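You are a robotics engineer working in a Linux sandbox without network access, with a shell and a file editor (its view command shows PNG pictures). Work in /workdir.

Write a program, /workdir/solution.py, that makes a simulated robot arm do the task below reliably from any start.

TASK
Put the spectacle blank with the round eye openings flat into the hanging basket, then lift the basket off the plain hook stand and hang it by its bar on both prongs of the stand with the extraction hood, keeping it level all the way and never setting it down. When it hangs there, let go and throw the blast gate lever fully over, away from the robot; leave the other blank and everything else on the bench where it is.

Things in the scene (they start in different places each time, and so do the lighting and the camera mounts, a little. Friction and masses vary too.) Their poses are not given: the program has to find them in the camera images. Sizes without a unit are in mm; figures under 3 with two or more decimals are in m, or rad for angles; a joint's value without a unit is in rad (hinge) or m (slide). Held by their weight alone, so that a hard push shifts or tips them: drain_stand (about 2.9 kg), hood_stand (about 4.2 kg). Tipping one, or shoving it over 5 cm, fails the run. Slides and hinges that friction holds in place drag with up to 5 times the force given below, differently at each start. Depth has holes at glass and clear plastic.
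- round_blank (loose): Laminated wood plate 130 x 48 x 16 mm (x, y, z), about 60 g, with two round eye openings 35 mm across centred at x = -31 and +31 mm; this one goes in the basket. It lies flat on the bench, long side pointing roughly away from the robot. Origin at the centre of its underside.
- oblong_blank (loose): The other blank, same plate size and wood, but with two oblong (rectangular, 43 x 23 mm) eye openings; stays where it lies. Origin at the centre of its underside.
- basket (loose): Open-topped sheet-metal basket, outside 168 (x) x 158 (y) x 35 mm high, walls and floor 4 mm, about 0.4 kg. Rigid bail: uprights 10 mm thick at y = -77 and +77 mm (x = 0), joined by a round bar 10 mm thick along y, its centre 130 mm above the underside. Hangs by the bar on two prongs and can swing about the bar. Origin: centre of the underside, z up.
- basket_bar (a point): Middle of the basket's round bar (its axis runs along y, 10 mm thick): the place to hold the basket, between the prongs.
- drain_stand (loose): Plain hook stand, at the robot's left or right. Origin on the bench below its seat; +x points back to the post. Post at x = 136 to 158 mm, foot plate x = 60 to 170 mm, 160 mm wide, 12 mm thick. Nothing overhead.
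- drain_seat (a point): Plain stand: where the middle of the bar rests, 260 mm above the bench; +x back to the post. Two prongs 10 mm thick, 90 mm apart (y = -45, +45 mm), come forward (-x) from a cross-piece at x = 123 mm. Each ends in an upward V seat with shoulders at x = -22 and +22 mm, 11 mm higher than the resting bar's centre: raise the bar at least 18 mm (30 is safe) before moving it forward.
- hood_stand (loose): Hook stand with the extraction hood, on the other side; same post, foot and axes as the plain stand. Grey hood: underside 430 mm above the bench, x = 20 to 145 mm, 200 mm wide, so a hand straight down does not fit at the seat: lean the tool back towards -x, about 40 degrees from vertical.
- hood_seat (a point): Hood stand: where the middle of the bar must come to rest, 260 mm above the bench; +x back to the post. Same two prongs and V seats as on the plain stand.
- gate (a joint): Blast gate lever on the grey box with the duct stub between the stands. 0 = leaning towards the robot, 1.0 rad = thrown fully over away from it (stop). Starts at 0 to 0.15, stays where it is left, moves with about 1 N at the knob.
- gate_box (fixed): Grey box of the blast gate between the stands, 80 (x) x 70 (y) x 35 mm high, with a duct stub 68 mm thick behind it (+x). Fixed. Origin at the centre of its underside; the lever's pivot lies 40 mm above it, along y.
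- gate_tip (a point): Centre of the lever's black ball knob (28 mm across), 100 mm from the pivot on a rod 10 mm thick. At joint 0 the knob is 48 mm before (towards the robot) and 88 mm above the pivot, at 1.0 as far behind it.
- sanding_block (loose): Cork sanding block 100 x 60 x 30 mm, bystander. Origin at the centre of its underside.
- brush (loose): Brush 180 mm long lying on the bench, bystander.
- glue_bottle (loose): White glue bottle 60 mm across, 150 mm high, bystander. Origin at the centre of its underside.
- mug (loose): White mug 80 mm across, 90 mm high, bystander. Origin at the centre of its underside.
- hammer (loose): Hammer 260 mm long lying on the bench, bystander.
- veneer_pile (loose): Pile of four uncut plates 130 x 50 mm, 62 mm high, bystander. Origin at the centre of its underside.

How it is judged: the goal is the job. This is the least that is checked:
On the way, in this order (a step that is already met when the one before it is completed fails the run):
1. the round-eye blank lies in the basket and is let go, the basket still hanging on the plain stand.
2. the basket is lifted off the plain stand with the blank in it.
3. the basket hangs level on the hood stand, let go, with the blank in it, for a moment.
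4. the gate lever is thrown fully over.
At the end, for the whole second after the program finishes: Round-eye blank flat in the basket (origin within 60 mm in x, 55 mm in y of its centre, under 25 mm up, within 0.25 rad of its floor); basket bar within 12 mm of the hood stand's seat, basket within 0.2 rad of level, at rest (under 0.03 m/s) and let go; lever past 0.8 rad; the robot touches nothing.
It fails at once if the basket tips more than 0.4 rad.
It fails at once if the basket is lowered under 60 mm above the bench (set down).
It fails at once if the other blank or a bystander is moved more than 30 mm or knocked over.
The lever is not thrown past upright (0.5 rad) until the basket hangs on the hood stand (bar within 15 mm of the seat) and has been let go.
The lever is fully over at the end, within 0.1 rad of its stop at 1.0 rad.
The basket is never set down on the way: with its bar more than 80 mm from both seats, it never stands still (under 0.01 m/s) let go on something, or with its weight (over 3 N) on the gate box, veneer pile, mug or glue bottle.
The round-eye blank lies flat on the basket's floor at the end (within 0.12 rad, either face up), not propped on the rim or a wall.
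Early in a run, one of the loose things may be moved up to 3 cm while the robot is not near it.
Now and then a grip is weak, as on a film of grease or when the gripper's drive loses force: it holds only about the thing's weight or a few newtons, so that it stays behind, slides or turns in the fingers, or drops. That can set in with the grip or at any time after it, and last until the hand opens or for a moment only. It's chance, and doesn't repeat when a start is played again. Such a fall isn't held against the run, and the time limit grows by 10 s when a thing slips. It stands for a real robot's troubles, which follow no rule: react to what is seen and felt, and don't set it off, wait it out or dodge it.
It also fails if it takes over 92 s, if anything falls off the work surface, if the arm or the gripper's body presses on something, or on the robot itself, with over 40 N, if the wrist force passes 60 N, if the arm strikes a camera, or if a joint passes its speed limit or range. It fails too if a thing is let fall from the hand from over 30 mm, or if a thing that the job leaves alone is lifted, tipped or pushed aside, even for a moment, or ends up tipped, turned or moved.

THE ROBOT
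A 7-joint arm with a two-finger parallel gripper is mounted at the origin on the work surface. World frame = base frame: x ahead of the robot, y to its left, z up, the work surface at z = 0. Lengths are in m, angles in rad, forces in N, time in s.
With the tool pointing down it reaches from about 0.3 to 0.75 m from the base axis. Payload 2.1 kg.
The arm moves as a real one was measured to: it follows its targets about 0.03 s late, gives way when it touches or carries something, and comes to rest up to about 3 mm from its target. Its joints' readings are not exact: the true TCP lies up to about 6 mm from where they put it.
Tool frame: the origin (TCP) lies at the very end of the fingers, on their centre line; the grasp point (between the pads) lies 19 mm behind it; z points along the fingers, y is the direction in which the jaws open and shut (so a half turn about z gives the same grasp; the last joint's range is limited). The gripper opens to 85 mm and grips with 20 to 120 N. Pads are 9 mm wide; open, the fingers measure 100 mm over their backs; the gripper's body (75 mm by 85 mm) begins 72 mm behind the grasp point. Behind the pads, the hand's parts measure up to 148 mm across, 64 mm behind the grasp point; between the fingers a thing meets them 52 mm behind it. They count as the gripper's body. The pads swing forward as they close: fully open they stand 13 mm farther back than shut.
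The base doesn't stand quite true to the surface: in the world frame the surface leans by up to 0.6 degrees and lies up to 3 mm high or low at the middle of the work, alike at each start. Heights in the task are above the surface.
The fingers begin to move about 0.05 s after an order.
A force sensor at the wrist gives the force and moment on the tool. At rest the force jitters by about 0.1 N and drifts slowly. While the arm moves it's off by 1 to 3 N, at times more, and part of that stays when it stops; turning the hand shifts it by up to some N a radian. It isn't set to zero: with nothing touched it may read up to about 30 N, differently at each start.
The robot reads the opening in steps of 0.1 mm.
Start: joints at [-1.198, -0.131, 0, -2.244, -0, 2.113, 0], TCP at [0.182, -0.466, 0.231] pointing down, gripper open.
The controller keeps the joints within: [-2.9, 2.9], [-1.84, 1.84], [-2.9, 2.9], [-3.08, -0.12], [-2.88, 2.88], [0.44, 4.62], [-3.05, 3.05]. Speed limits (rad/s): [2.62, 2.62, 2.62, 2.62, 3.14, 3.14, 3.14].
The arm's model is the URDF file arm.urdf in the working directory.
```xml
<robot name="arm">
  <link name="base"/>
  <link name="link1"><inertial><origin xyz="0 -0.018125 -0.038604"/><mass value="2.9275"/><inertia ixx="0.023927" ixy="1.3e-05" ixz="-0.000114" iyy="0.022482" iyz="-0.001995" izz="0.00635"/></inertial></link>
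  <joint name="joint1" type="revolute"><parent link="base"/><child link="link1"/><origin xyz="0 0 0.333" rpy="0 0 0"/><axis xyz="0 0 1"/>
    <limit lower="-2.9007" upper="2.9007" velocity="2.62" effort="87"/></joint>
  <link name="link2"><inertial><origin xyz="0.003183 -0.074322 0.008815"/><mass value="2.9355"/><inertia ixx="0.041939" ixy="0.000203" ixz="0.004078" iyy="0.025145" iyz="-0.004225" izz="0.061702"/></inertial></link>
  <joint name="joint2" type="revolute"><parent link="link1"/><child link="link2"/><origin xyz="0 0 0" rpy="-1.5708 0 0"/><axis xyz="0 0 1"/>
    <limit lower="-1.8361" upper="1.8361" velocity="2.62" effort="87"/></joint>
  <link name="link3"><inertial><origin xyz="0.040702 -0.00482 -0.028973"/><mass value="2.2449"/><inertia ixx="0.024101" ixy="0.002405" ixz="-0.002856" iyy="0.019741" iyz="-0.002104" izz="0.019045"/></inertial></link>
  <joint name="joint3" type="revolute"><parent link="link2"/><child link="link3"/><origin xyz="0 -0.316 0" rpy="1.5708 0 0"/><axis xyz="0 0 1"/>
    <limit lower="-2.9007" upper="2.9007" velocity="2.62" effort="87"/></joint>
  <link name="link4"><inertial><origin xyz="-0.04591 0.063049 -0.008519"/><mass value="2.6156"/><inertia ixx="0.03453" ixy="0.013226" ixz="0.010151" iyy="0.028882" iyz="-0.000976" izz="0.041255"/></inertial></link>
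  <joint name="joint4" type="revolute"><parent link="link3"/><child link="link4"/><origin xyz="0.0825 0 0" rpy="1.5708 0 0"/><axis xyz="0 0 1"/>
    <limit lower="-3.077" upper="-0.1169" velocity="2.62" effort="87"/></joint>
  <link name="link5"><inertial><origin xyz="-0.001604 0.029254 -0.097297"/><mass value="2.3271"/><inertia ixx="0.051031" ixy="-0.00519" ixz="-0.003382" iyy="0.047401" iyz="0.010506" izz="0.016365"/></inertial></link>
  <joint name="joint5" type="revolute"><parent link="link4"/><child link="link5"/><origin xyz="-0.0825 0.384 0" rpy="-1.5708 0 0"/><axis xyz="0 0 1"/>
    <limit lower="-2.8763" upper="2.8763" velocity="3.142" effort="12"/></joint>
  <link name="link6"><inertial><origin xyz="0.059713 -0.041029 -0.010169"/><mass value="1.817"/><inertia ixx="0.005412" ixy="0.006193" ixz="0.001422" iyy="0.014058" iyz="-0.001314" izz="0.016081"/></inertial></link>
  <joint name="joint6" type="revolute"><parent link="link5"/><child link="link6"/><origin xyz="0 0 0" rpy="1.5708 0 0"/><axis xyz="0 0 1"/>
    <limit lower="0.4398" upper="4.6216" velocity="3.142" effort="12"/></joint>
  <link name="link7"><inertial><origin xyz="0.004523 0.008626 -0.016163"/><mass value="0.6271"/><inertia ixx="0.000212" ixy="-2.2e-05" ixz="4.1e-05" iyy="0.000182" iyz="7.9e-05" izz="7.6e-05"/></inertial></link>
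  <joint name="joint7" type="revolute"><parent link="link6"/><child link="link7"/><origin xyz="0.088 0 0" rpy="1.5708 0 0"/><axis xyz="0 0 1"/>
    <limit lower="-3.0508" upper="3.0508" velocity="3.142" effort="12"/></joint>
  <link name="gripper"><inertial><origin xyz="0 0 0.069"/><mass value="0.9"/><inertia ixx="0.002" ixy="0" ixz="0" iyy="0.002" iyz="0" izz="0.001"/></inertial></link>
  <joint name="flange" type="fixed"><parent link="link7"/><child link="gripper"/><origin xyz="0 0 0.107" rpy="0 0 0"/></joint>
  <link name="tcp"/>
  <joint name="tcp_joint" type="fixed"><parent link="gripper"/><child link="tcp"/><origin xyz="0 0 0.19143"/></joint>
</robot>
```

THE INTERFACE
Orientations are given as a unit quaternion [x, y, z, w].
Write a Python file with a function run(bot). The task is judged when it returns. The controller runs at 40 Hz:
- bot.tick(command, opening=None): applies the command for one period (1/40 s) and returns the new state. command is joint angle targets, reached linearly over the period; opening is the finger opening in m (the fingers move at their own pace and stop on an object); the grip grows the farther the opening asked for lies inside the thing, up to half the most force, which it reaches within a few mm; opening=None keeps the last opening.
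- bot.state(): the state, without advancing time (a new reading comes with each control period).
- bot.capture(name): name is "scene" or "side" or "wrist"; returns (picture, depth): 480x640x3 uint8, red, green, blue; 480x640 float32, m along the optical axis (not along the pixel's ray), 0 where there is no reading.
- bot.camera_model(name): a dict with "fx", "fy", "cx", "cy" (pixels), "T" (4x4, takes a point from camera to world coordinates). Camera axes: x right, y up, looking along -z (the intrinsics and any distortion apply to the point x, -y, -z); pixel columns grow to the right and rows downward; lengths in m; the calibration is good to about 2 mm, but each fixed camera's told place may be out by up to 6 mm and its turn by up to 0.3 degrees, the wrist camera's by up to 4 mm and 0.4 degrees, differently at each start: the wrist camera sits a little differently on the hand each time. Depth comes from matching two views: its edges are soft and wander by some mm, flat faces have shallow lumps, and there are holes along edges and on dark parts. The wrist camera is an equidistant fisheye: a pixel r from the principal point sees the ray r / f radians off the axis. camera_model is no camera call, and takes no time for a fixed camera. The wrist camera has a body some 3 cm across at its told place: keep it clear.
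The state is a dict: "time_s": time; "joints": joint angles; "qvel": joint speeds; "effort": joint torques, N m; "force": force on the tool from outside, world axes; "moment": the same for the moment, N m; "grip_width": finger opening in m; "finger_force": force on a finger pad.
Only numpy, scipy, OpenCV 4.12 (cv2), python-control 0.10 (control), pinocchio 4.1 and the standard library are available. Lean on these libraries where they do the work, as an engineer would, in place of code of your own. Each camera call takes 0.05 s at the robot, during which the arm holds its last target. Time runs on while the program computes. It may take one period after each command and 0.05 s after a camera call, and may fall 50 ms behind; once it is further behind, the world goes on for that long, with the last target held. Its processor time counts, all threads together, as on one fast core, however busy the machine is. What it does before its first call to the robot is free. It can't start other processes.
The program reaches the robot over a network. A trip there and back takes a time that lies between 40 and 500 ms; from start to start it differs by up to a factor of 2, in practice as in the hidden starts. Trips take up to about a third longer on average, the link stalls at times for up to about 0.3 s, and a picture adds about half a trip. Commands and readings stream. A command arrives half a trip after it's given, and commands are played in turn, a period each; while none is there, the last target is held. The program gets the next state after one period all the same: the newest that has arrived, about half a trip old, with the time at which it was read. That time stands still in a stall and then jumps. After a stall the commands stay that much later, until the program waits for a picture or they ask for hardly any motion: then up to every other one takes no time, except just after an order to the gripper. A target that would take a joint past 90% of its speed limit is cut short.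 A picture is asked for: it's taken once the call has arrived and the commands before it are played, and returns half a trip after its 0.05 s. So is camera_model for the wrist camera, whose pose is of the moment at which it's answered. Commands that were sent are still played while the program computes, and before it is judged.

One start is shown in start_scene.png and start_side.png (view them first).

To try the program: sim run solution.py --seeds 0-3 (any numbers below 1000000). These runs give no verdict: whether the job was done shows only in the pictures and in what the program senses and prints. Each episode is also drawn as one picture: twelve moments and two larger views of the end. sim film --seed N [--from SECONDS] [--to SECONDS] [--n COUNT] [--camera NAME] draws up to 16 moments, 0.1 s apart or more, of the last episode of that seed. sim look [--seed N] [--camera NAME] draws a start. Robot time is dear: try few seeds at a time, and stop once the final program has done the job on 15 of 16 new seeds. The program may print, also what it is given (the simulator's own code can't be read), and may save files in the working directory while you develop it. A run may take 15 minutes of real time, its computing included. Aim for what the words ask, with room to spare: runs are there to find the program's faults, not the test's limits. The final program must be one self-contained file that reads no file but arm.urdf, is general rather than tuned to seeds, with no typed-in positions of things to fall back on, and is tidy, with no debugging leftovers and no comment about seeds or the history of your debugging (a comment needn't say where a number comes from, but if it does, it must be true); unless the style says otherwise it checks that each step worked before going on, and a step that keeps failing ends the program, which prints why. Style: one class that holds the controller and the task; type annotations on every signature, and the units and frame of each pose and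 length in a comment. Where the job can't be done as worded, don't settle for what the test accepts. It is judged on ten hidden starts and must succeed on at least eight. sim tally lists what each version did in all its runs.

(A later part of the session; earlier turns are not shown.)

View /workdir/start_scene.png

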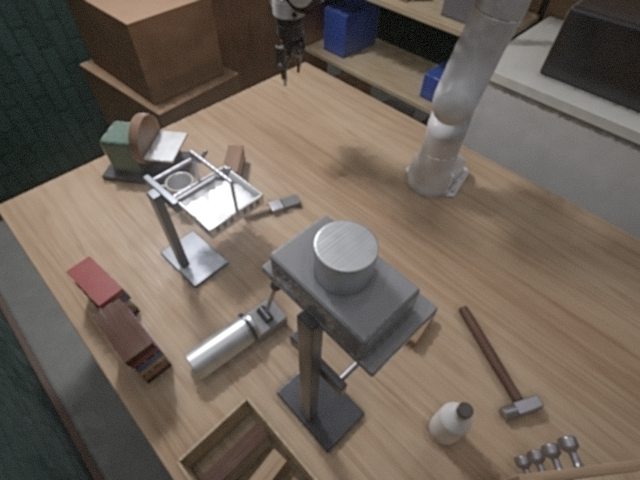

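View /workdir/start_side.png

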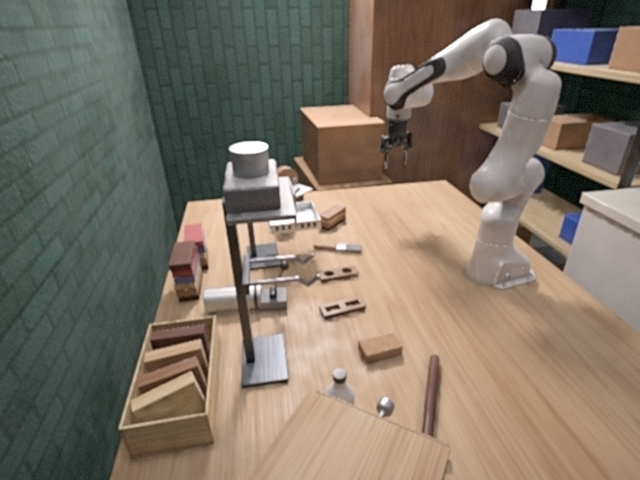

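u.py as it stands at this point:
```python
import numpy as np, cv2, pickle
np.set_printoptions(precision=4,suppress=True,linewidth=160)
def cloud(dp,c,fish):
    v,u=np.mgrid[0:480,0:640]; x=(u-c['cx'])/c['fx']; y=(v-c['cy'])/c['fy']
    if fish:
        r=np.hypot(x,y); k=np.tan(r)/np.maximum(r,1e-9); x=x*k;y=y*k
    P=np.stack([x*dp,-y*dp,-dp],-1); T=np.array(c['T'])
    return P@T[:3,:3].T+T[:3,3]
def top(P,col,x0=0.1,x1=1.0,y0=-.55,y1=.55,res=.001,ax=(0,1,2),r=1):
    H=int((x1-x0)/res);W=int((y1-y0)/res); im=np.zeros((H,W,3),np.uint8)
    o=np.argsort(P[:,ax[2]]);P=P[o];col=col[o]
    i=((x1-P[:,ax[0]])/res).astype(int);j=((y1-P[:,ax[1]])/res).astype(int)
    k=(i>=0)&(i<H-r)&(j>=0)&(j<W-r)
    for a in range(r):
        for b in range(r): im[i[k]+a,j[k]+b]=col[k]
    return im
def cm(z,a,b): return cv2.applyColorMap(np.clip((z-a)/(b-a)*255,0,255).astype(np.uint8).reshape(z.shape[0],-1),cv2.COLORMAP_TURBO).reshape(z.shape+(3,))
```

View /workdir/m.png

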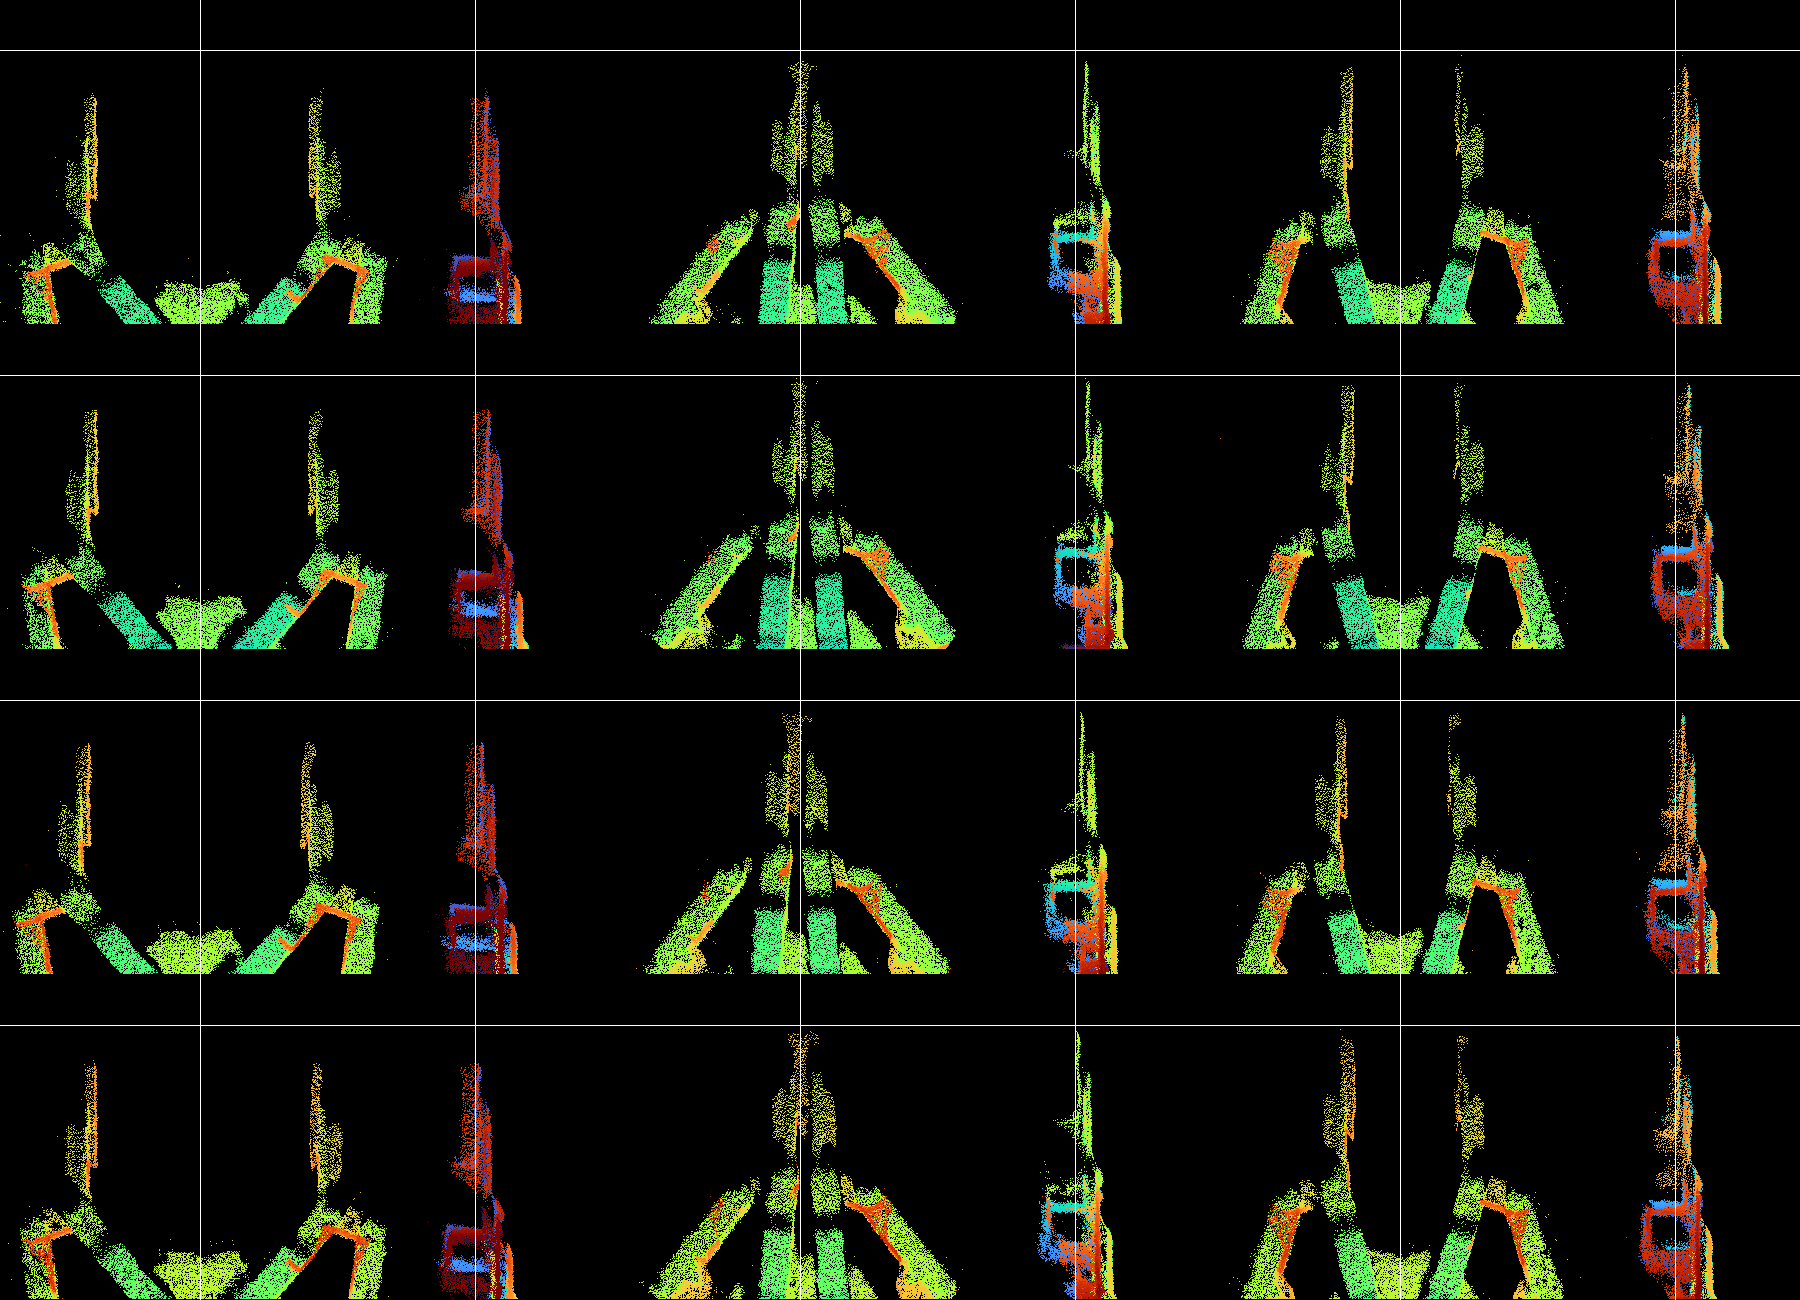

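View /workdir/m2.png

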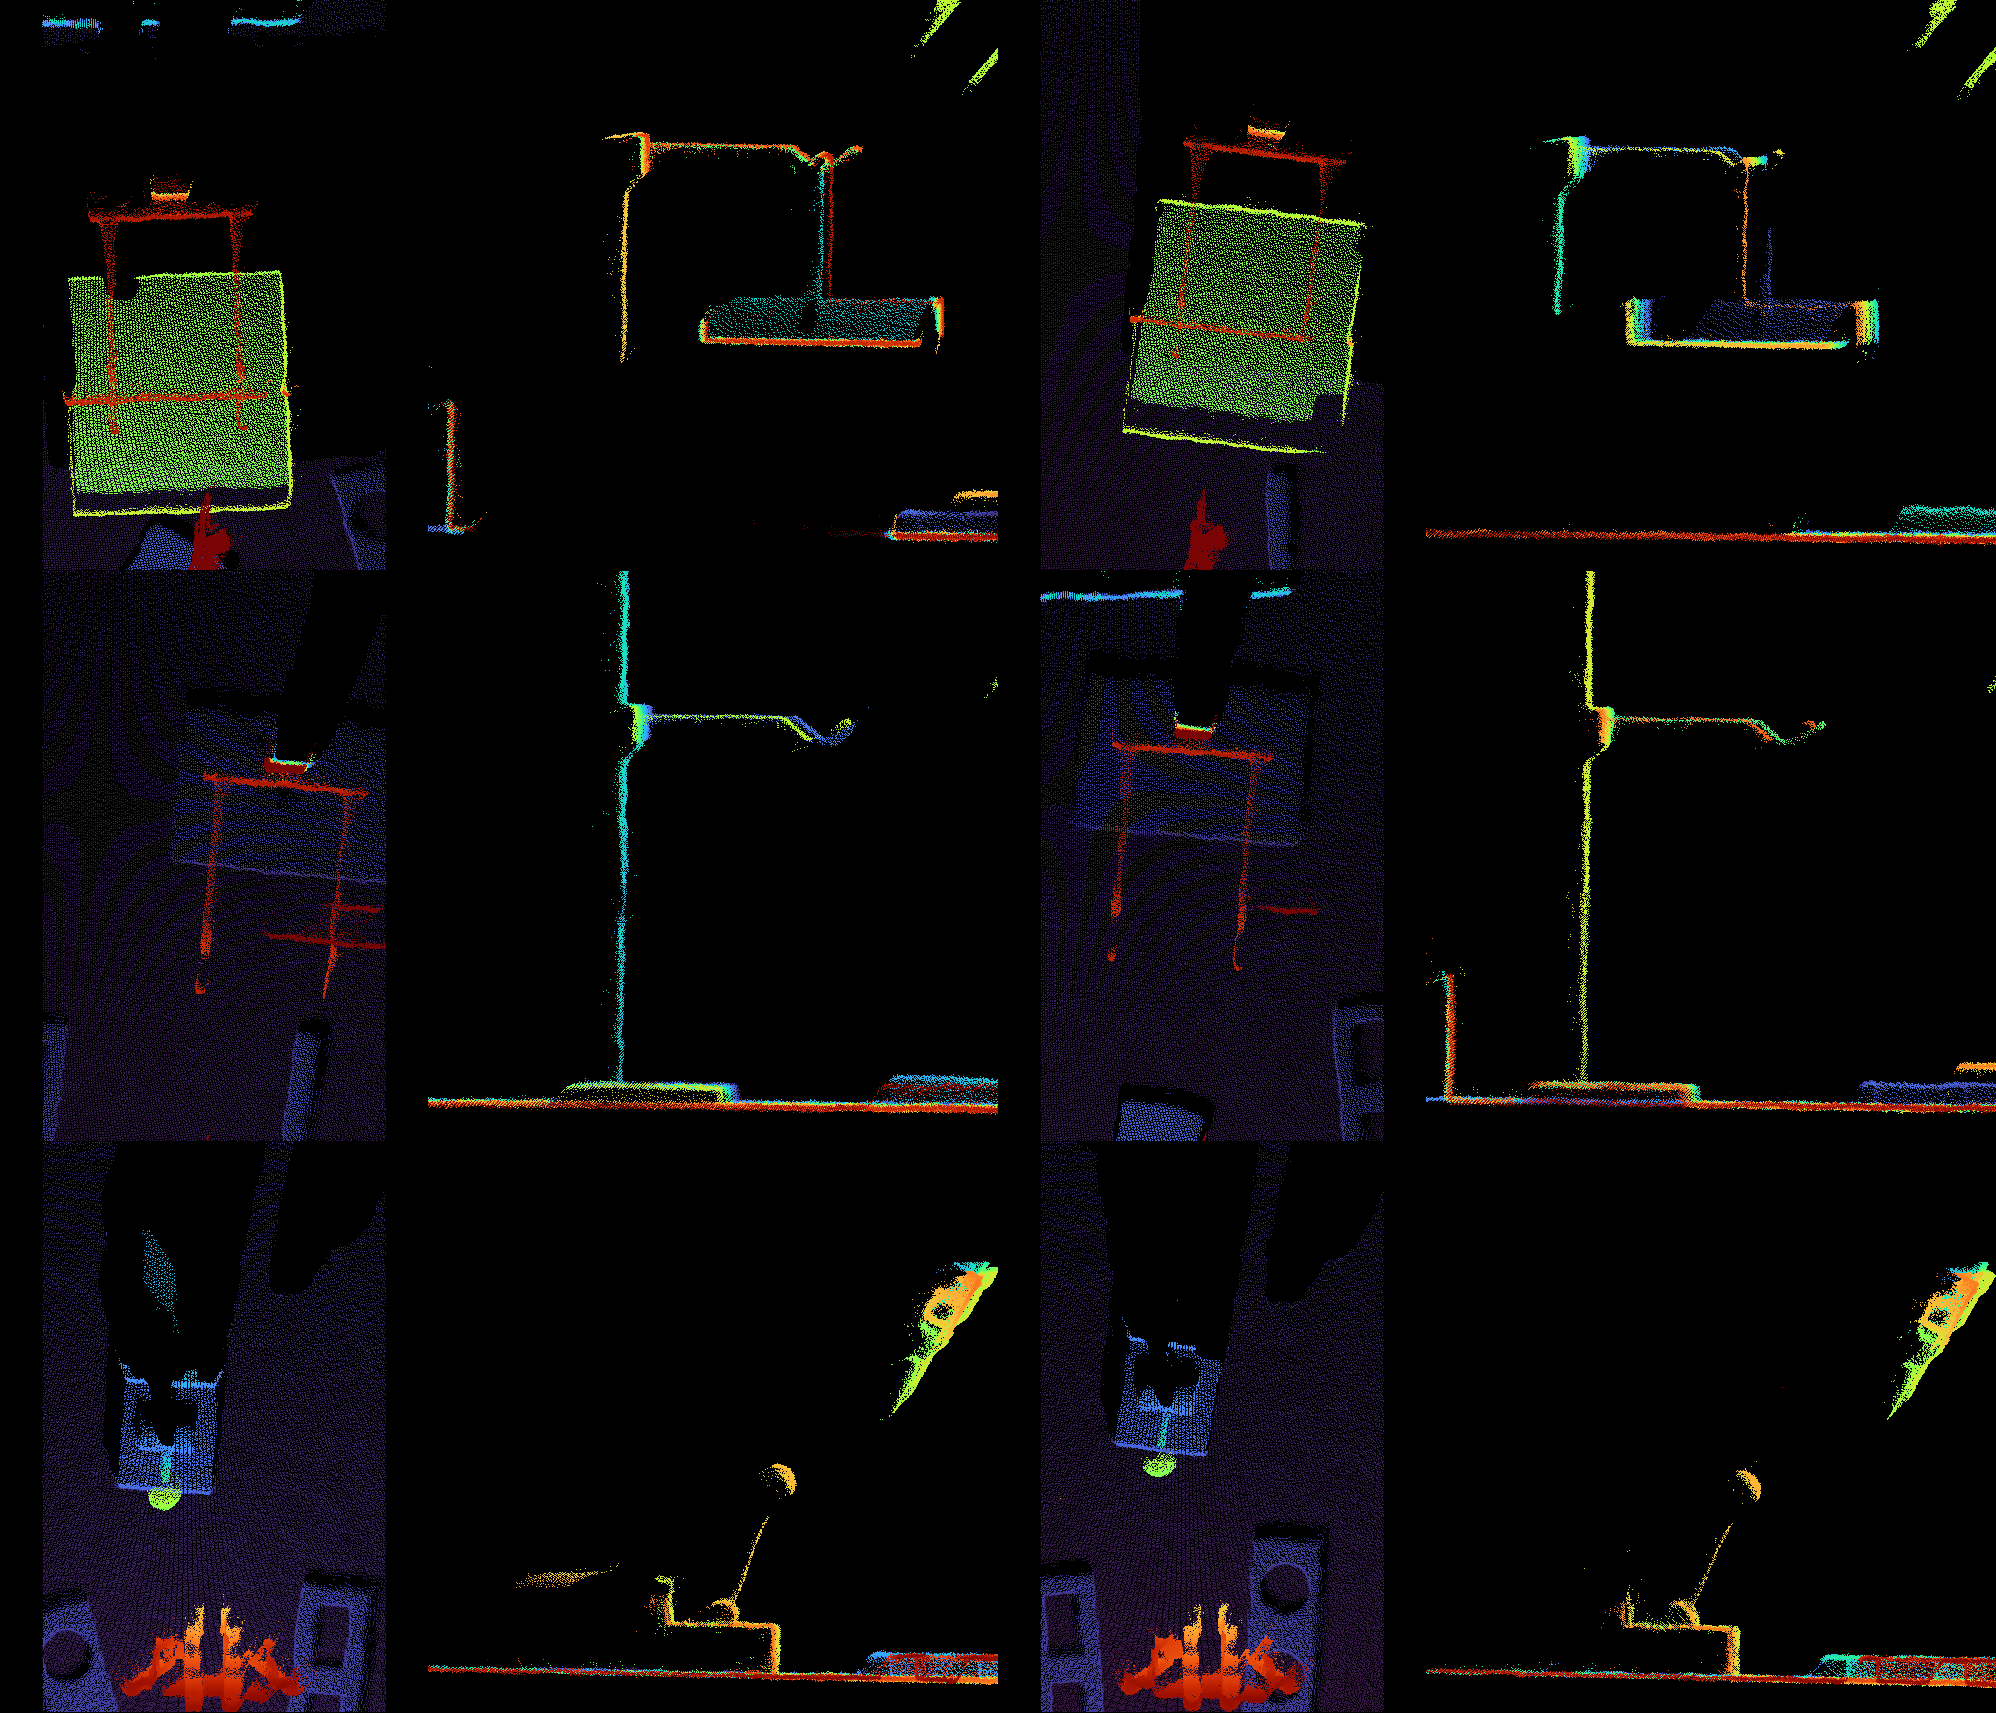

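```bash
cd /workdir; cat > solution.py <<'E'
"""Load the round-eye blank into the basket, hang the basket under the hood, throw the blast gate.

Units: m, rad, N and s throughout. A pose is a 4x4 matrix that takes points from a thing's own
frame to the world (robot base) frame, unless its comment names another frame. Each thing's own
frame is the one of the task description. A shape is an N x 6 array of surface points (m) and
outward normals in the thing's frame. A cloud is an N x 3 array of points (m, world frame).
"""
from __future__ import annotations

from typing import Any, Sequence

import cv2
import numpy as np
import pinocchio as pin
from scipy import ndimage
from scipy.spatial import cKDTree
from scipy.spatial.transform import Rotation

Array = np.ndarray

PERIOD = 0.025  # s, control period
TRIES = 4  # attempts at a step before giving up
JOINT_SPEED = 1.5  # rad/s, most that is asked of any joint
JOINT_MARGIN = 0.04  # rad, kept from the ends of each joint's range
KNOCK = 15.0  # N, change of wrist force that stops any move
FIRM_GRIP = 15.0  # N, least pad force of a sound grip

BLANK_SIZE = (0.130, 0.048, 0.016)  # m, along the blank's x, y, z
FLOOR = 0.004  # m, top of the basket's floor, basket frame z
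RIM = 0.035  # m, top of the basket's walls, basket frame z
BAR = 0.130  # m, axis of the bar, basket frame z
BAR_THICKNESS = 0.010  # m
SEAT = 0.260  # m, axis of the resting bar, stand frame z
PIVOT = 0.040  # m, the lever's pivot, gate box frame z
LEVER = 0.100  # m, from the pivot to the knob's centre

BLANK_LEAN = 0.77  # rad from vertical: passes between the basket's front rim and the prongs
BAR_LEANS = (0.70, 0.60, 0.50)  # rad from vertical, best first: all clear the hood
GATE_LEAN = 0.55  # rad from vertical: keeps the wrist in front of the hood
BLANK_GRIP = (0.003, 0.0, 0.005)  # m, TCP in the blank's frame: pads over its centre of mass
BAR_DEPTH = 0.021  # m, from the TCP back to the held bar along the tool's z
CLOSED_TIP = (-0.0045, 0.0, -0.0035)  # m, tool frame: shut fingertips as the wrist depth shows them
STAND_OFF = 0.125  # m, carried bar in front of a seat, along the stand's -x
LIFT = 0.030  # m, bar above a seat while it passes the shoulders

UPRIGHT = (0, 1, 2, 5)  # freedoms of a fit: x, y, z and the turn about z, in the thing's frame
FREE = (0, 1, 2, 3, 4, 5)


class BasketJob:
    """Arm controller, perception and task sequence."""

    def __init__(self, bot: Any) -> None:
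        self.model = pin.buildModelFromUrdf("arm.urdf")
        self.data = self.model.createData()
        self.tcp_id = self.model.getFrameId("tcp")
        self.shapes = self.build_shapes()
        self.bot = bot
        self.state = bot.state()
        self.q = np.array(self.state["joints"], float)  # rad, last joint targets
        self.opening = 0.085  # m, last finger opening asked for
        self.held_width = 0.0  # m, thickness of what is being carried, 0 for nothing
        self.rays: dict[str, Array] = {}  # per camera: pixel rays at unit depth, camera frame
        self.mount = np.eye(4)  # pose of the wrist camera in the tool frame
        self.eye = np.zeros(3)  # m, world frame: where the last picture was taken from
        self.drain = np.eye(4)  # pose of the plain stand
        self.hood = np.eye(4)  # pose of the hood stand
        self.gate = np.eye(4)  # pose of the gate box
        self.basket = np.eye(4)  # pose of the basket when last seen
        self.hub = np.eye(4)  # pose on the bench in front of the gap between the stands

    # ------------------------------------------------------------------ geometry

    @staticmethod
    def pose(x: float = 0.0, y: float = 0.0, z: float = 0.0, yaw: float = 0.0,
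             pitch: float = 0.0) -> Array:
        """Pose at x, y, z (m), turned about z and then about its own y (rad), in any frame."""
        out = np.eye(4)
        out[:3, :3] = Rotation.from_euler("ZY", [yaw, pitch]).as_matrix()
        out[:3, 3] = x, y, z
        return out

    @classmethod
    def hand(cls, x: float, y: float, z: float, lean: float, spin: float = 0.0) -> Array:
        """Tool pose in a thing's frame: TCP at x, y, z (m), leaning back towards -x (rad).

        With no spin (rad, about the fingers) the jaws open along y and the camera is underneath.
        """
        return cls.pose(x, y, z, pitch=-lean) @ np.diag([1.0, -1.0, -1.0, 1.0]) @ cls.pose(yaw=spin)

    @staticmethod
    def yaw(pose: Array) -> float:
        """Heading (rad, world frame) of a pose's x axis, taken from its y axis."""
        return float(np.arctan2(-pose[0, 1], pose[1, 1]))

    @staticmethod
    def tilt(pose: Array) -> float:
        """Angle (rad) between a pose's z axis and that of the frame it is given in."""
        return float(np.arccos(np.clip(pose[2, 2], -1.0, 1.0)))

    @staticmethod
    def local(pose: Array, points: Array) -> Array:
        """Points (m, world frame) expressed in the frame of a pose."""
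        return (points - pose[:3, 3]) @ pose[:3, :3]

    @staticmethod
    def box(low: Sequence[float], high: Sequence[float]) -> Array:
        """Shape of a box between two corners (m, the thing's frame)."""
        ticks = [np.linspace(a, b, int((b - a) / 0.002) + 2) for a, b in zip(low, high)]
        faces = []
        for axis in range(3):
            for sign, level in ((-1.0, low[axis]), (1.0, high[axis])):
                grid = np.meshgrid(*(ticks[:axis] + [[level]] + ticks[axis + 1:]))
                points = np.stack(grid, -1).reshape(-1, 3)
                faces.append(np.hstack([points, np.tile(sign * np.eye(3)[axis], (len(points), 1))]))
        return np.vstack(faces)

    @staticmethod
    def rod(start: Sequence[float], end: Sequence[float], radius: float) -> Array:
        """Shape of a cylinder's mantle between two points (m, the thing's frame)."""
        axis = np.subtract(end, start)
        length = np.linalg.norm(axis)
        across = np.linalg.svd(axis[None])[2][1:]
        turn, along = np.meshgrid(np.arange(0, 2 * np.pi, 0.0015 / radius),
                                  np.linspace(0, 1, int(length / 0.002) + 2))
        normals = np.c_[np.cos(turn.ravel()), np.sin(turn.ravel())] @ across
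        return np.hstack([np.add(start, np.outer(along, axis)) + radius * normals, normals])

    @classmethod
    def build_shapes(cls) -> dict[str, Array]:
        """Shapes of the things to be found; all figures in m, in each thing's own frame."""
        stand = [cls.box((0.136, -0.014, 0.012), (0.158, 0.014, 0.278)),  # post
                 cls.box((0.123, -0.057, 0.254), (0.136, 0.057, 0.278))]  # cross-piece
        for y in (-0.045, 0.045):
            bends = [(0.123, y, 0.266), (0.022, y, 0.266), (0.0, y, 0.2465), (-0.022, y, 0.266)]
            stand += [cls.rod(a, b, 0.005) for a, b in zip(bends, bends[1:])]
        hood = [cls.box((0.136, -0.014, 0.278), (0.158, 0.014, 0.430)),
                cls.box((0.020, -0.100, 0.430), (0.145, 0.100, 0.440))]
        basket = [cls.box((-0.084, -0.079, 0.0), (0.084, 0.079, FLOOR)),
                  cls.rod((0, -0.077, BAR), (0, 0.077, BAR), 0.005)]
        for s in (-1, 1):
            basket += [cls.box((s * 0.082 - 0.002, -0.079, 0.0), (s * 0.082 + 0.002, 0.079, RIM)),
                       cls.box((-0.084, s * 0.077 - 0.002, 0.0), (0.084, s * 0.077 + 0.002, RIM)),
                       cls.rod((0, s * 0.077, RIM), (0, s * 0.077, BAR), 0.005)]
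        gate = [cls.box((-0.040, -0.035, 0.0), (0.040, 0.035, 0.035)),
                cls.rod((0.040, 0, 0.035), (0.190, 0, 0.035), 0.034)]
        half = np.array(BLANK_SIZE) / 2
        shapes = {"stand": np.vstack(stand), "hood stand": np.vstack(stand + hood),
                  "basket": np.vstack(basket), "gate": np.vstack(gate),
                  "blank": cls.box((-half[0], -half[1], 0.0), (half[0], half[1], BLANK_SIZE[2]))}
        hanging = shapes["basket"] + [0, 0, SEAT - BAR, 0, 0, 0]
        shapes["stand with basket"] = np.vstack([shapes["stand"], hanging])
        return shapes

    # ------------------------------------------------------------------ perception

    def depth_points(self, camera: str) -> tuple[Array, Array]:
        """Take a picture: points (480 x 640 x 3, m, world frame) and the mask of the sound ones."""
        depth = self.bot.capture(camera)[1]
        self.state = self.bot.state()
        tool = self.tool_pose(self.state["joints"])
        wrist = camera == "wrist"
        if camera not in self.rays:
            told = self.bot.camera_model(camera)
            rows, columns = np.indices(depth.shape)
            x, y = (columns - told["cx"]) / told["fx"], (rows - told["cy"]) / told["fy"]
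            off_axis = np.maximum(np.hypot(x, y), 1e-9)  # rad for the fisheye
            stretch = np.tan(off_axis) / off_axis if wrist else 1.0
            self.rays[camera] = np.dstack([x * stretch, -y * stretch, -np.ones_like(x)]).astype("f")
            if wrist:
                self.mount = np.linalg.inv(self.tool_pose(self.bot.state()["joints"])) @ told["T"]
        view = tool @ self.mount if wrist else np.array(self.bot.camera_model(camera)["T"])
        self.eye = view[:3, 3]
        kernel = np.ones((3, 3), np.uint8)
        step = cv2.dilate(depth, kernel) - cv2.erode(np.where(depth > 0, depth, 9).astype("f"), kernel)
        sound = (depth > 0) & (step < 0.035 * depth + 0.001)  # drops the smear at depth edges
        return cv2.transform(self.rays[camera] * depth[..., None], view[:3]), sound

    def fixed_cloud(self) -> Array:
        """Cloud from both fixed cameras."""
        pictures = [self.depth_points(camera) for camera in ("scene", "side")]
        return np.vstack([points[sound] for points, sound in pictures])

    def wrist_cloud(self) -> Array:
        """Cloud from the wrist camera, without the gripper itself."""
        points, sound = self.depth_points("wrist")
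        cloud = points[sound]
        x, y, z = self.local(self.tool_pose(self.state["joints"]), cloud).T  # m, tool frame
        gap = self.state["grip_width"] / 2
        fingers = (z < 0.004) & (abs(x) < 0.014) & (abs(abs(y) - gap - 0.006) < 0.011)
        links = (z < -0.050) & (abs(x) < 0.028 + 0.02 * (z < -0.1)) & (abs(y) < 0.082)
        return cloud[~(fingers | links)]

    def calibrate_wrist_camera(self) -> None:
        """Shift the camera's told place so that the shut fingertips appear where they are."""
        points, sound = self.depth_points("wrist")
        tips = self.local(self.tool_pose(self.state["joints"]), points[sound])  # m, tool frame
        tips = tips[(abs(tips - [-0.004, 0.0, -0.008]) < [0.012, 0.014, 0.016]).all(1)]
        if len(tips) < 100:
            raise RuntimeError("the wrist camera does not see the fingertips")
        end = np.percentile(tips[:, 2], 97)
        tips = tips[tips[:, 2] > end - 0.012]
        seen = np.median(tips[:, 0]), np.percentile(tips[:, 1], [10, 90]).mean(), end
        self.mount[:3, 3] += np.clip(np.subtract(CLOSED_TIP, seen), -0.005, 0.005)

    def search(self, name: str, cloud: Array, guess: Array, reach: Sequence[float],
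               turn: float) -> Array:
        """Upright pose at which most of a shape meets the cloud.

        Tries all places within reach (m, world x, y, z) and headings within turn (rad) of guess.
        """
        cell = 0.006  # m
        shape = self.shapes[name]
        shape = shape[(shape[:, 2] > 0.022) & (shape[:, 5] > -0.5), :3]
        probes = shape[np.random.default_rng(0).choice(len(shape), 250)]
        steps = np.ceil(np.divide(reach, cell)).astype(int)
        radius = int(np.hypot(shape[:, 0], shape[:, 1]).max() / cell) + 2
        margin = np.array([radius, radius, 0])
        size = 2 * (steps + margin) + [1, 1, int(shape[:, 2].max() / cell) + 3]
        cells = np.rint((cloud[cloud[:, 2] > 0.02] - guess[:3, 3]) / cell).astype(int) + steps + margin
        filled = np.zeros(size, "f")
        filled[tuple(cells[((cells >= 0) & (cells < size)).all(1)].T)] = 1.0
        filled = np.minimum(ndimage.uniform_filter(filled, 3), 0.25) + 0.1 * filled
        nx, ny, nz = 2 * steps + 1
        best, best_score = guess, -1.0
        for yaw in self.yaw(guess) + np.linspace(-turn, turn, 2 * int(turn / 0.06) + 1):
            turned = probes @ self.pose(yaw=yaw)[:3, :3].T
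            score = np.zeros((nx, ny, nz), "f")
            for i, j, k in (np.rint(turned / cell).astype(int) + margin).tolist():
                score += filled[i:i + nx, j:j + ny, k:k + nz]
            if score.max() > best_score:
                shift = (np.unravel_index(score.argmax(), score.shape) - steps) * cell
                best, best_score = self.pose(*(guess[:3, 3] + shift), yaw), score.max()
        return best

    def fit(self, name: str, cloud: Array, pose: Array, freedoms: Sequence[int],
            reach: float = 0.015) -> tuple[Array, float]:
        """Refine a pose, out by up to reach (m), on the last picture's cloud by point-to-plane ICP.

        Also returns the area (m^2) of the shape that the cloud confirms.
        """
        shape = self.shapes[name]
        shape = shape[((self.local(pose, self.eye) - shape[:, :3]) * shape[:, 3:]).sum(1) > 0]
        tree = cKDTree(shape[:, :3], balanced_tree=False)
        points = self.local(pose, cloud)
        cloud = cloud[((points > tree.mins - reach) & (points < tree.maxes + reach)).all(1)]
        cloud = cloud[np.unique(np.floor(cloud / 0.003) @ [1e6, 1e3, 1], return_index=True)[1]]
        free = list(freedoms)
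        for limit in np.r_[np.geomspace(reach, 0.005, 8), [0.005] * 4]:  # m, farthest pairing
            points = self.local(pose, cloud)
            distance, nearest = tree.query(points, distance_upper_bound=limit)
            paired = np.isfinite(distance)
            if paired.sum() < 30:
                return pose, 0.0
            points, surface = points[paired], shape[nearest[paired]]
            gap = points - surface[:, :3]
            # Past the edge of a face the pull is towards that edge rather than along the normal.
            beyond = distance[paired, None] > 0.0025
            normal = np.where(beyond, gap / np.maximum(distance[paired, None], 1e-9), surface[:, 3:])
            error = (gap * normal).sum(1)
            weight = 1 / np.sqrt(1 + (2.5 * error / limit) ** 2)
            jacobian = np.hstack([normal, np.cross(points, normal)])[:, free] * weight[:, None]
            damping = np.diag([0.5, 0.5, 0.5, 0.002, 0.002, 0.002])[np.ix_(free, free)]
            twist = np.zeros(6)
            twist[free] = np.linalg.solve(jacobian.T @ jacobian + damping, jacobian.T @ (error * weight))
            pose = pose @ pin.exp6(twist).homogeneous
        return pose, float((distance < 0.003).sum() * 0.003 ** 2)

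    def find_round_blank(self, cloud: Array, ground: Array) -> Array | None:
        """Pose of the round-eye blank lying on the x-y plane of the pose ground, or None.

        Of its two ends, +x is the one nearer to ground's +x.
        """
        cell, span = 0.001, 0.4  # m: cell size and half width of the top view, ground frame
        points = self.local(ground, cloud)
        points = points[(abs(points[:, :2]) < span - cell).all(1)]
        top = points[abs(points[:, 2] - BLANK_SIZE[2]) < 0.005]
        pixels = ((top[:, :2] + span) / cell).astype(int)
        view = np.zeros((int(2 * span / cell),) * 2, np.uint8)
        view[pixels[:, 1], pixels[:, 0]] = 1
        view = cv2.morphologyEx(view, cv2.MORPH_CLOSE, np.ones((4, 4), np.uint8), anchor=(1, 1))
        view = cv2.morphologyEx(view, cv2.MORPH_OPEN, np.ones((3, 3), np.uint8))
        for outline in cv2.findContours(view, cv2.RETR_EXTERNAL, cv2.CHAIN_APPROX_SIMPLE)[0]:
            centre, size, angle = cv2.minAreaRect(outline)
            if (abs(np.sort(size)[::-1] * cell - BLANK_SIZE[:2]) > [0.012, 0.008]).any():
                continue
            yaw = (np.radians(angle + 90 * (size[0] < size[1])) + np.pi / 2) % np.pi - np.pi / 2
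            blank = self.pose(*(np.array(centre) * cell - span), 0.0, yaw)  # ground frame
            x, y, z = abs(self.local(blank, top)).T
            in_round = np.hypot(x - 0.031, y) < 0.0175
            in_oblong = (abs(x - 0.031) < 0.0215) & (y < 0.0115)
            print("DBG", size, (in_oblong & ~in_round).sum(), (in_round & ~in_oblong).sum())
            if (in_oblong & ~in_round).sum() > 1.5 * (in_round & ~in_oblong).sum():
                blank[2, 3] = np.median(z[(x < 0.06) & (y < 0.02)]) - BLANK_SIZE[2]
                return ground @ blank
        return None

    def bench(self, cloud: Array) -> Array:
        """Pose on the bench's surface at the hub, z along the surface's normal."""
        points = self.local(self.hub, cloud[::7])
        points = points[np.hypot(points[:, 0], points[:, 1]) < 0.3]
        basis = np.c_[points[:, :2], np.ones(len(points))]
        plane = np.zeros(3)
        for band in (0.014, 0.006, 0.003):  # m
            near = abs(basis @ plane - points[:, 2]) < band
            plane = np.linalg.lstsq(basis[near], points[near, 2], rcond=None)[0]
        return self.hub @ pin.exp6(np.array([0, 0, plane[2], plane[1], -plane[0], 0])).homogeneous

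    def tool_pose(self, joints: Array) -> Array:
        """Pose of the tool at the given joint angles (rad)."""
        pin.framesForwardKinematics(self.model, self.data, np.asarray(joints, float))
        return self.data.oMf[self.tcp_id].homogeneous.copy()
E
cat > t1.py <<'E'
from u import *
import glob,time
from solution import *
class Fake:
    def __init__(s,o): s.o=o;s.k='start'
    def state(s): return s.o[s.k][3]
    def capture(s,n): return s.o[s.k if n=='wrist' else n][:2]
    def camera_model(s,n): return s.o[s.k if n=='wrist' else n][2]
def pp(n,T,*a): print('  ',n,T[:3,3],'yaw %.3f tilt %.3f'%(J.yaw(T),J.tilt(T)),*a,'dt %.2f'%(time.time()-t0[0]));t0[0]=time.time()
t0=[0];H=[]
for f in sorted(glob.glob('data/a*')):
    b=Fake(pickle.load(open(f,'rb')));J=BasketJob(b);print(f);t0[0]=time.time()
    c=J.fixed_cloud();g=J.pose(.6)
    for n in ['hood stand','stand with basket','gate']:
        T=J.search(n,c,g,(.2,.4,0),.5);pp(n,T);setattr(J,{'h':'hood','s':'drain','g':'gate'}[n[0]],T)
    b.k='survey';J.depth_points('wrist');m=J.mount.copy();J.calibrate_wrist_camera();print('   cal',(J.mount-m)[:3,3])
    J.hub=J.pose(.48)
    for b.k in ['survey','blanks','drain']:
        w=J.wrist_cloud();G=J.bench(w);pp('bench',G);B=J.find_round_blank(w,G)
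        if B is not None: pp('blank',B)
    for b.k,n,g,fr in [('drain','basket',J.drain@J.pose(z=.13),FREE),('bar','basket',J.drain@J.pose(z=.13),FREE),('bar','stand',J.drain,UPRIGHT),('hood','hood stand',J.hood,UPRIGHT),('gate','gate',J.gate,UPRIGHT)]:
        w=J.wrist_cloud();T=J.search(n,w,g,(.045,.045,.012),.2);pp(b.k+' s '+n,T);T,a=J.fit(n,w,T,fr);pp(b.k+' f '+n,T,a*1e4,(T@[0,0,.13,1])[:3] if n=='basket' else '')
        if n in('hood stand','gate') and len(H)<4:
            P=J.local(T,np.vstack([c,w]) if n=='gate' or len(H)<2 else w);P=P[(abs(P[:,1])<.12)]
            H.append(np.hstack([top(P,cm(P[:,2],0,.56),-.1,.3,-.15,.15,.001,r=2)[:399,:299],top(P,cm(P[:,1],-.12,.12),*((.2,.6) if n!='gate' else (-.1,.3)),-.1,.3,.001,(2,0,1))[:399,:399]]))
cv2.imwrite('m.png',np.vstack([np.hstack(H[:2]),np.hstack(H[2:])]))
E
OMP_NUM_THREADS=1 python3 t1.py
```

View /workdir/m.png

```text
data/a0_2353.pkl
   hood stand [ 0.606 -0.246  0.   ] yaw -0.125 tilt 0.000 dt 0.95
   stand with basket [0.606 0.24  0.   ] yaw -0.000 tilt 0.000 dt 0.33
   gate [0.666 0.036 0.   ] yaw -0.125 tilt 0.000 dt 0.15
   cal [0.0001 0.0006 0.0023]
   bench [0.48   0.     0.0021] yaw -0.000 tilt 0.021 dt 0.17
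DBG (136.95997619628906, 49.68000030517578) 280 61
   blank [0.5129 0.0906 0.0019] yaw 0.284 tilt 0.021 dt 0.03
   bench [0.48   0.     0.0014] yaw -0.000 tilt 0.021 dt 0.10
DBG (135.41319274902344, 51.337039947509766) 677 44
   blank [0.4908 0.0942 0.0011] yaw 0.297 tilt 0.021 dt 0.03
   bench [ 0.48   -0.      0.0022] yaw 0.000 tilt 0.018 dt 0.06
DBG (134.28118896484375, 53.25153350830078) 396 142
   blank [0.4913 0.096  0.0024] yaw 0.275 tilt 0.018 dt 0.03
   drain s basket [0.606 0.246 0.13 ] yaw -0.000 tilt 0.000 dt 0.08
   drain f basket [0.6073 0.2471 0.1351] yaw 0.039 tilt 0.025 397.62 [0.6041 0.2468 0.265 ] dt 0.15
   bar s basket [0.606 0.246 0.13 ] yaw 0.067 tilt 0.000 dt 0.11
   bar f basket [0.6074 0.2443 0.1341] yaw 0.038 tilt 0.012 561.15 [0.6058 0.2443 0.2641] dt 0.15
   bar s stand [0.6   0.246 0.006] yaw -0.000 tilt 0.000 dt 0.09
   bar f stand [0.6069 0.2441 0.0052] yaw 0.034 tilt 0.000 146.16  dt 0.12
   hood s hood stand [ 0.6   -0.264  0.006] yaw -0.058 tilt 0.000 dt 0.08
   hood f hood stand [ 0.6084 -0.2583  0.0054] yaw -0.104 tilt 0.000 250.38000000000002  dt 0.16
   gate s gate [0.642 0.036 0.006] yaw -0.058 tilt 0.000 dt 1.77
   gate f gate [0.6424 0.0341 0.0045] yaw -0.035 tilt 0.000 70.38  dt 0.11
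data/a1_2356.pkl
   hood stand [0.63  0.246 0.   ] yaw -0.125 tilt 0.000 dt 0.56
   stand with basket [ 0.642 -0.246  0.   ] yaw -0.125 tilt 0.000 dt 0.32
   gate [0.69  0.024 0.   ] yaw -0.125 tilt 0.000 dt 0.14
   cal [ 0.0007 -0.0001 -0.0005]
   bench [0.48   0.     0.0035] yaw -0.000 tilt 0.021 dt 0.17
DBG (133.65032958984375, 49.256370544433594) 63 207
DBG (49.03403091430664, 134.94973754882812) 251 86
   blank [ 0.546  -0.0675  0.0048] yaw -0.057 tilt 0.021 dt 0.04
   bench [0.48   0.     0.0017] yaw -0.000 tilt 0.021 dt 0.08
DBG (133.39125061035156, 51.7849235534668) 84 487
DBG (50.05195617675781, 134.72772216796875) 526 153
   blank [ 0.5358 -0.0499  0.0028] yaw -0.057 tilt 0.021 dt 0.04
   bench [0.48   0.     0.0001] yaw -0.000 tilt 0.022 dt 0.07
DBG (131.96881103515625, 53.745033264160156) 67 172
DBG (52.283935546875, 134.83401489257812) 261 29
   blank [ 0.5342 -0.0581  0.0012] yaw -0.067 tilt 0.022 dt 0.04
   drain s basket [ 0.648 -0.24   0.13 ] yaw -0.125 tilt 0.000 dt 0.08
   drain f basket [ 0.6512 -0.2431  0.1358] yaw -0.121 tilt 0.034 286.29 [ 0.6482 -0.2398  0.2657] dt 0.12
   bar s basket [ 0.648 -0.24   0.136] yaw -0.125 tilt 0.000 dt 0.11
   bar f basket [ 0.6525 -0.2436  0.1352] yaw -0.117 tilt 0.019 498.78 [ 0.6506 -0.2419  0.2652] dt 0.18
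   bar s stand [ 0.648 -0.24   0.006] yaw -0.125 tilt 0.000 dt 0.13
   bar f stand [ 0.6502 -0.2424  0.0051] yaw -0.126 tilt 0.000 118.8  dt 0.16
   hood s hood stand [0.624 0.24  0.006] yaw -0.058 tilt 0.000 dt 0.10
   hood f hood stand [0.6308 0.2427 0.0058] yaw -0.090 tilt 0.000 238.76999999999998  dt 0.18
   gate s gate [ 0.642  0.036 -0.012] yaw -0.058 tilt 0.000 dt 0.23
   gate f gate [ 0.6357  0.0363 -0.0135] yaw -0.077 tilt 0.000 39.690000000000005  dt 0.12
data/a2_2350.pkl
   hood stand [ 0.63  -0.216  0.   ] yaw -0.000 tilt 0.000 dt 0.46
   stand with basket [0.618 0.24  0.   ] yaw 0.125 tilt 0.000 dt 0.31
   gate [ 0.702 -0.012  0.   ] yaw 0.188 tilt 0.000 dt 0.14
   cal [-0.0016 -0.0021  0.0026]
   bench [0.48   0.     0.0032] yaw -0.000 tilt 0.021 dt 0.17
DBG (50.9491081237793, 132.8245086669922) 55 265
DBG (51.7696418762207, 132.6134796142578) 316 90
   blank [ 0.4961 -0.0931  0.004 ] yaw -0.020 tilt 0.021 dt 0.04
   bench [0.48   0.     0.0017] yaw -0.000 tilt 0.021 dt 0.08
DBG (51.80817413330078, 134.80699157714844) 148 512
DBG (51.40534591674805, 132.11029052734375) 582 213
   blank [ 0.4858 -0.1097  0.002 ] yaw -0.010 tilt 0.021 dt 0.04
   bench [ 0.48   -0.      0.0031] yaw 0.000 tilt 0.018 dt 0.06
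DBG (51.332374572753906, 133.12521362304688) 132 222
DBG (55.03610610961914, 131.92674255371094) 201 97
   blank [ 0.4867 -0.1065  0.0026] yaw -0.033 tilt 0.018 dt 0.03
   drain s basket [0.612 0.246 0.13 ] yaw 0.125 tilt 0.000 dt 0.09
   drain f basket [0.6173 0.247  0.1353] yaw 0.149 tilt 0.024 357.93 [0.6142 0.247  0.2653] dt 0.12
   bar s basket [0.612 0.246 0.13 ] yaw 0.192 tilt 0.000 dt 0.10
   bar f basket [0.6184 0.2441 0.135 ] yaw 0.145 tilt 0.019 519.3000000000001 [0.616 0.244 0.265] dt 0.17
   bar s stand [0.606 0.246 0.006] yaw 0.125 tilt 0.000 dt 0.11
   bar f stand [0.6167 0.244  0.0053] yaw 0.150 tilt 0.000 143.46  dt 0.13
   hood s hood stand [ 0.618 -0.222  0.006] yaw -0.000 tilt 0.000 dt 0.11
   hood f hood stand [ 0.6285 -0.2186  0.0051] yaw -0.028 tilt 0.000 235.89000000000001  dt 0.16
   gate s gate [ 0.654 -0.024  0.006] yaw 0.254 tilt 0.000 dt 0.09
   gate f gate [ 0.6577 -0.0209  0.0056] yaw 0.229 tilt 0.000 81.63  dt 0.11
data/a3_2355.pkl
   hood stand [0.63  0.246 0.   ] yaw -0.000 tilt 0.000 dt 0.44
   stand with basket [ 0.606 -0.252  0.   ] yaw -0.125 tilt 0.000 dt 0.29
   gate [0.684 0.012 0.   ] yaw 0.062 tilt 0.000 dt 0.14
   cal [-0.0032  0.001   0.0005]
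   bench [0.48   0.     0.0018] yaw -0.000 tilt 0.018 dt 0.16
DBG (51.40952682495117, 136.4418487548828) 66 243
DBG (132.89622497558594, 52.2087287902832) 267 57
   blank [ 0.544  -0.0789  0.0027] yaw 0.070 tilt 0.018 dt 0.04
   bench [ 0.48  -0.     0.001] yaw 0.000 tilt 0.019 dt 0.07
DBG (52.0556640625, 127.90308380126953) 115 498
DBG (136.0285186767578, 50.90688705444336) 493 203
   blank [ 0.5445 -0.0777  0.0018] yaw 0.083 tilt 0.019 dt 0.04
   bench [0.48   0.     0.0003] yaw -0.000 tilt 0.017 dt 0.07
DBG (53.75846481323242, 130.86158752441406) 65 216
DBG (135.8140411376953, 52.71385955810547) 321 29
   blank [ 0.5432 -0.0824  0.0016] yaw 0.095 tilt 0.017 dt 0.03
   drain s basket [ 0.612 -0.258  0.118] yaw -0.125 tilt 0.000 dt 0.10
   drain f basket [ 0.6177 -0.2558  0.1345] yaw -0.122 tilt 0.019 342.63 [ 0.6155 -0.2547  0.2644] dt 0.17
   bar s basket [ 0.618 -0.252  0.13 ] yaw -0.125 tilt 0.000 dt 0.11
   bar f basket [ 0.619  -0.2555  0.1338] yaw -0.114 tilt 0.015 496.8 [ 0.6171 -0.2551  0.2638] dt 0.17
   bar s stand [ 0.612 -0.252  0.006] yaw -0.125 tilt 0.000 dt 0.11
   bar f stand [ 0.6178 -0.2552  0.005 ] yaw -0.116 tilt 0.000 126.27000000000001  dt 0.14
   hood s hood stand [0.636 0.294 0.006] yaw -0.133 tilt 0.000 dt 0.11
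   hood f hood stand [0.6414 0.2895 0.007 ] yaw -0.120 tilt 0.000 208.35  dt 0.18
   gate s gate [0.672 0.006 0.006] yaw 0.129 tilt 0.000 dt 0.10
   gate f gate [0.6768 0.0056 0.0045] yaw 0.123 tilt 0.000 99.81  dt 0.12
```

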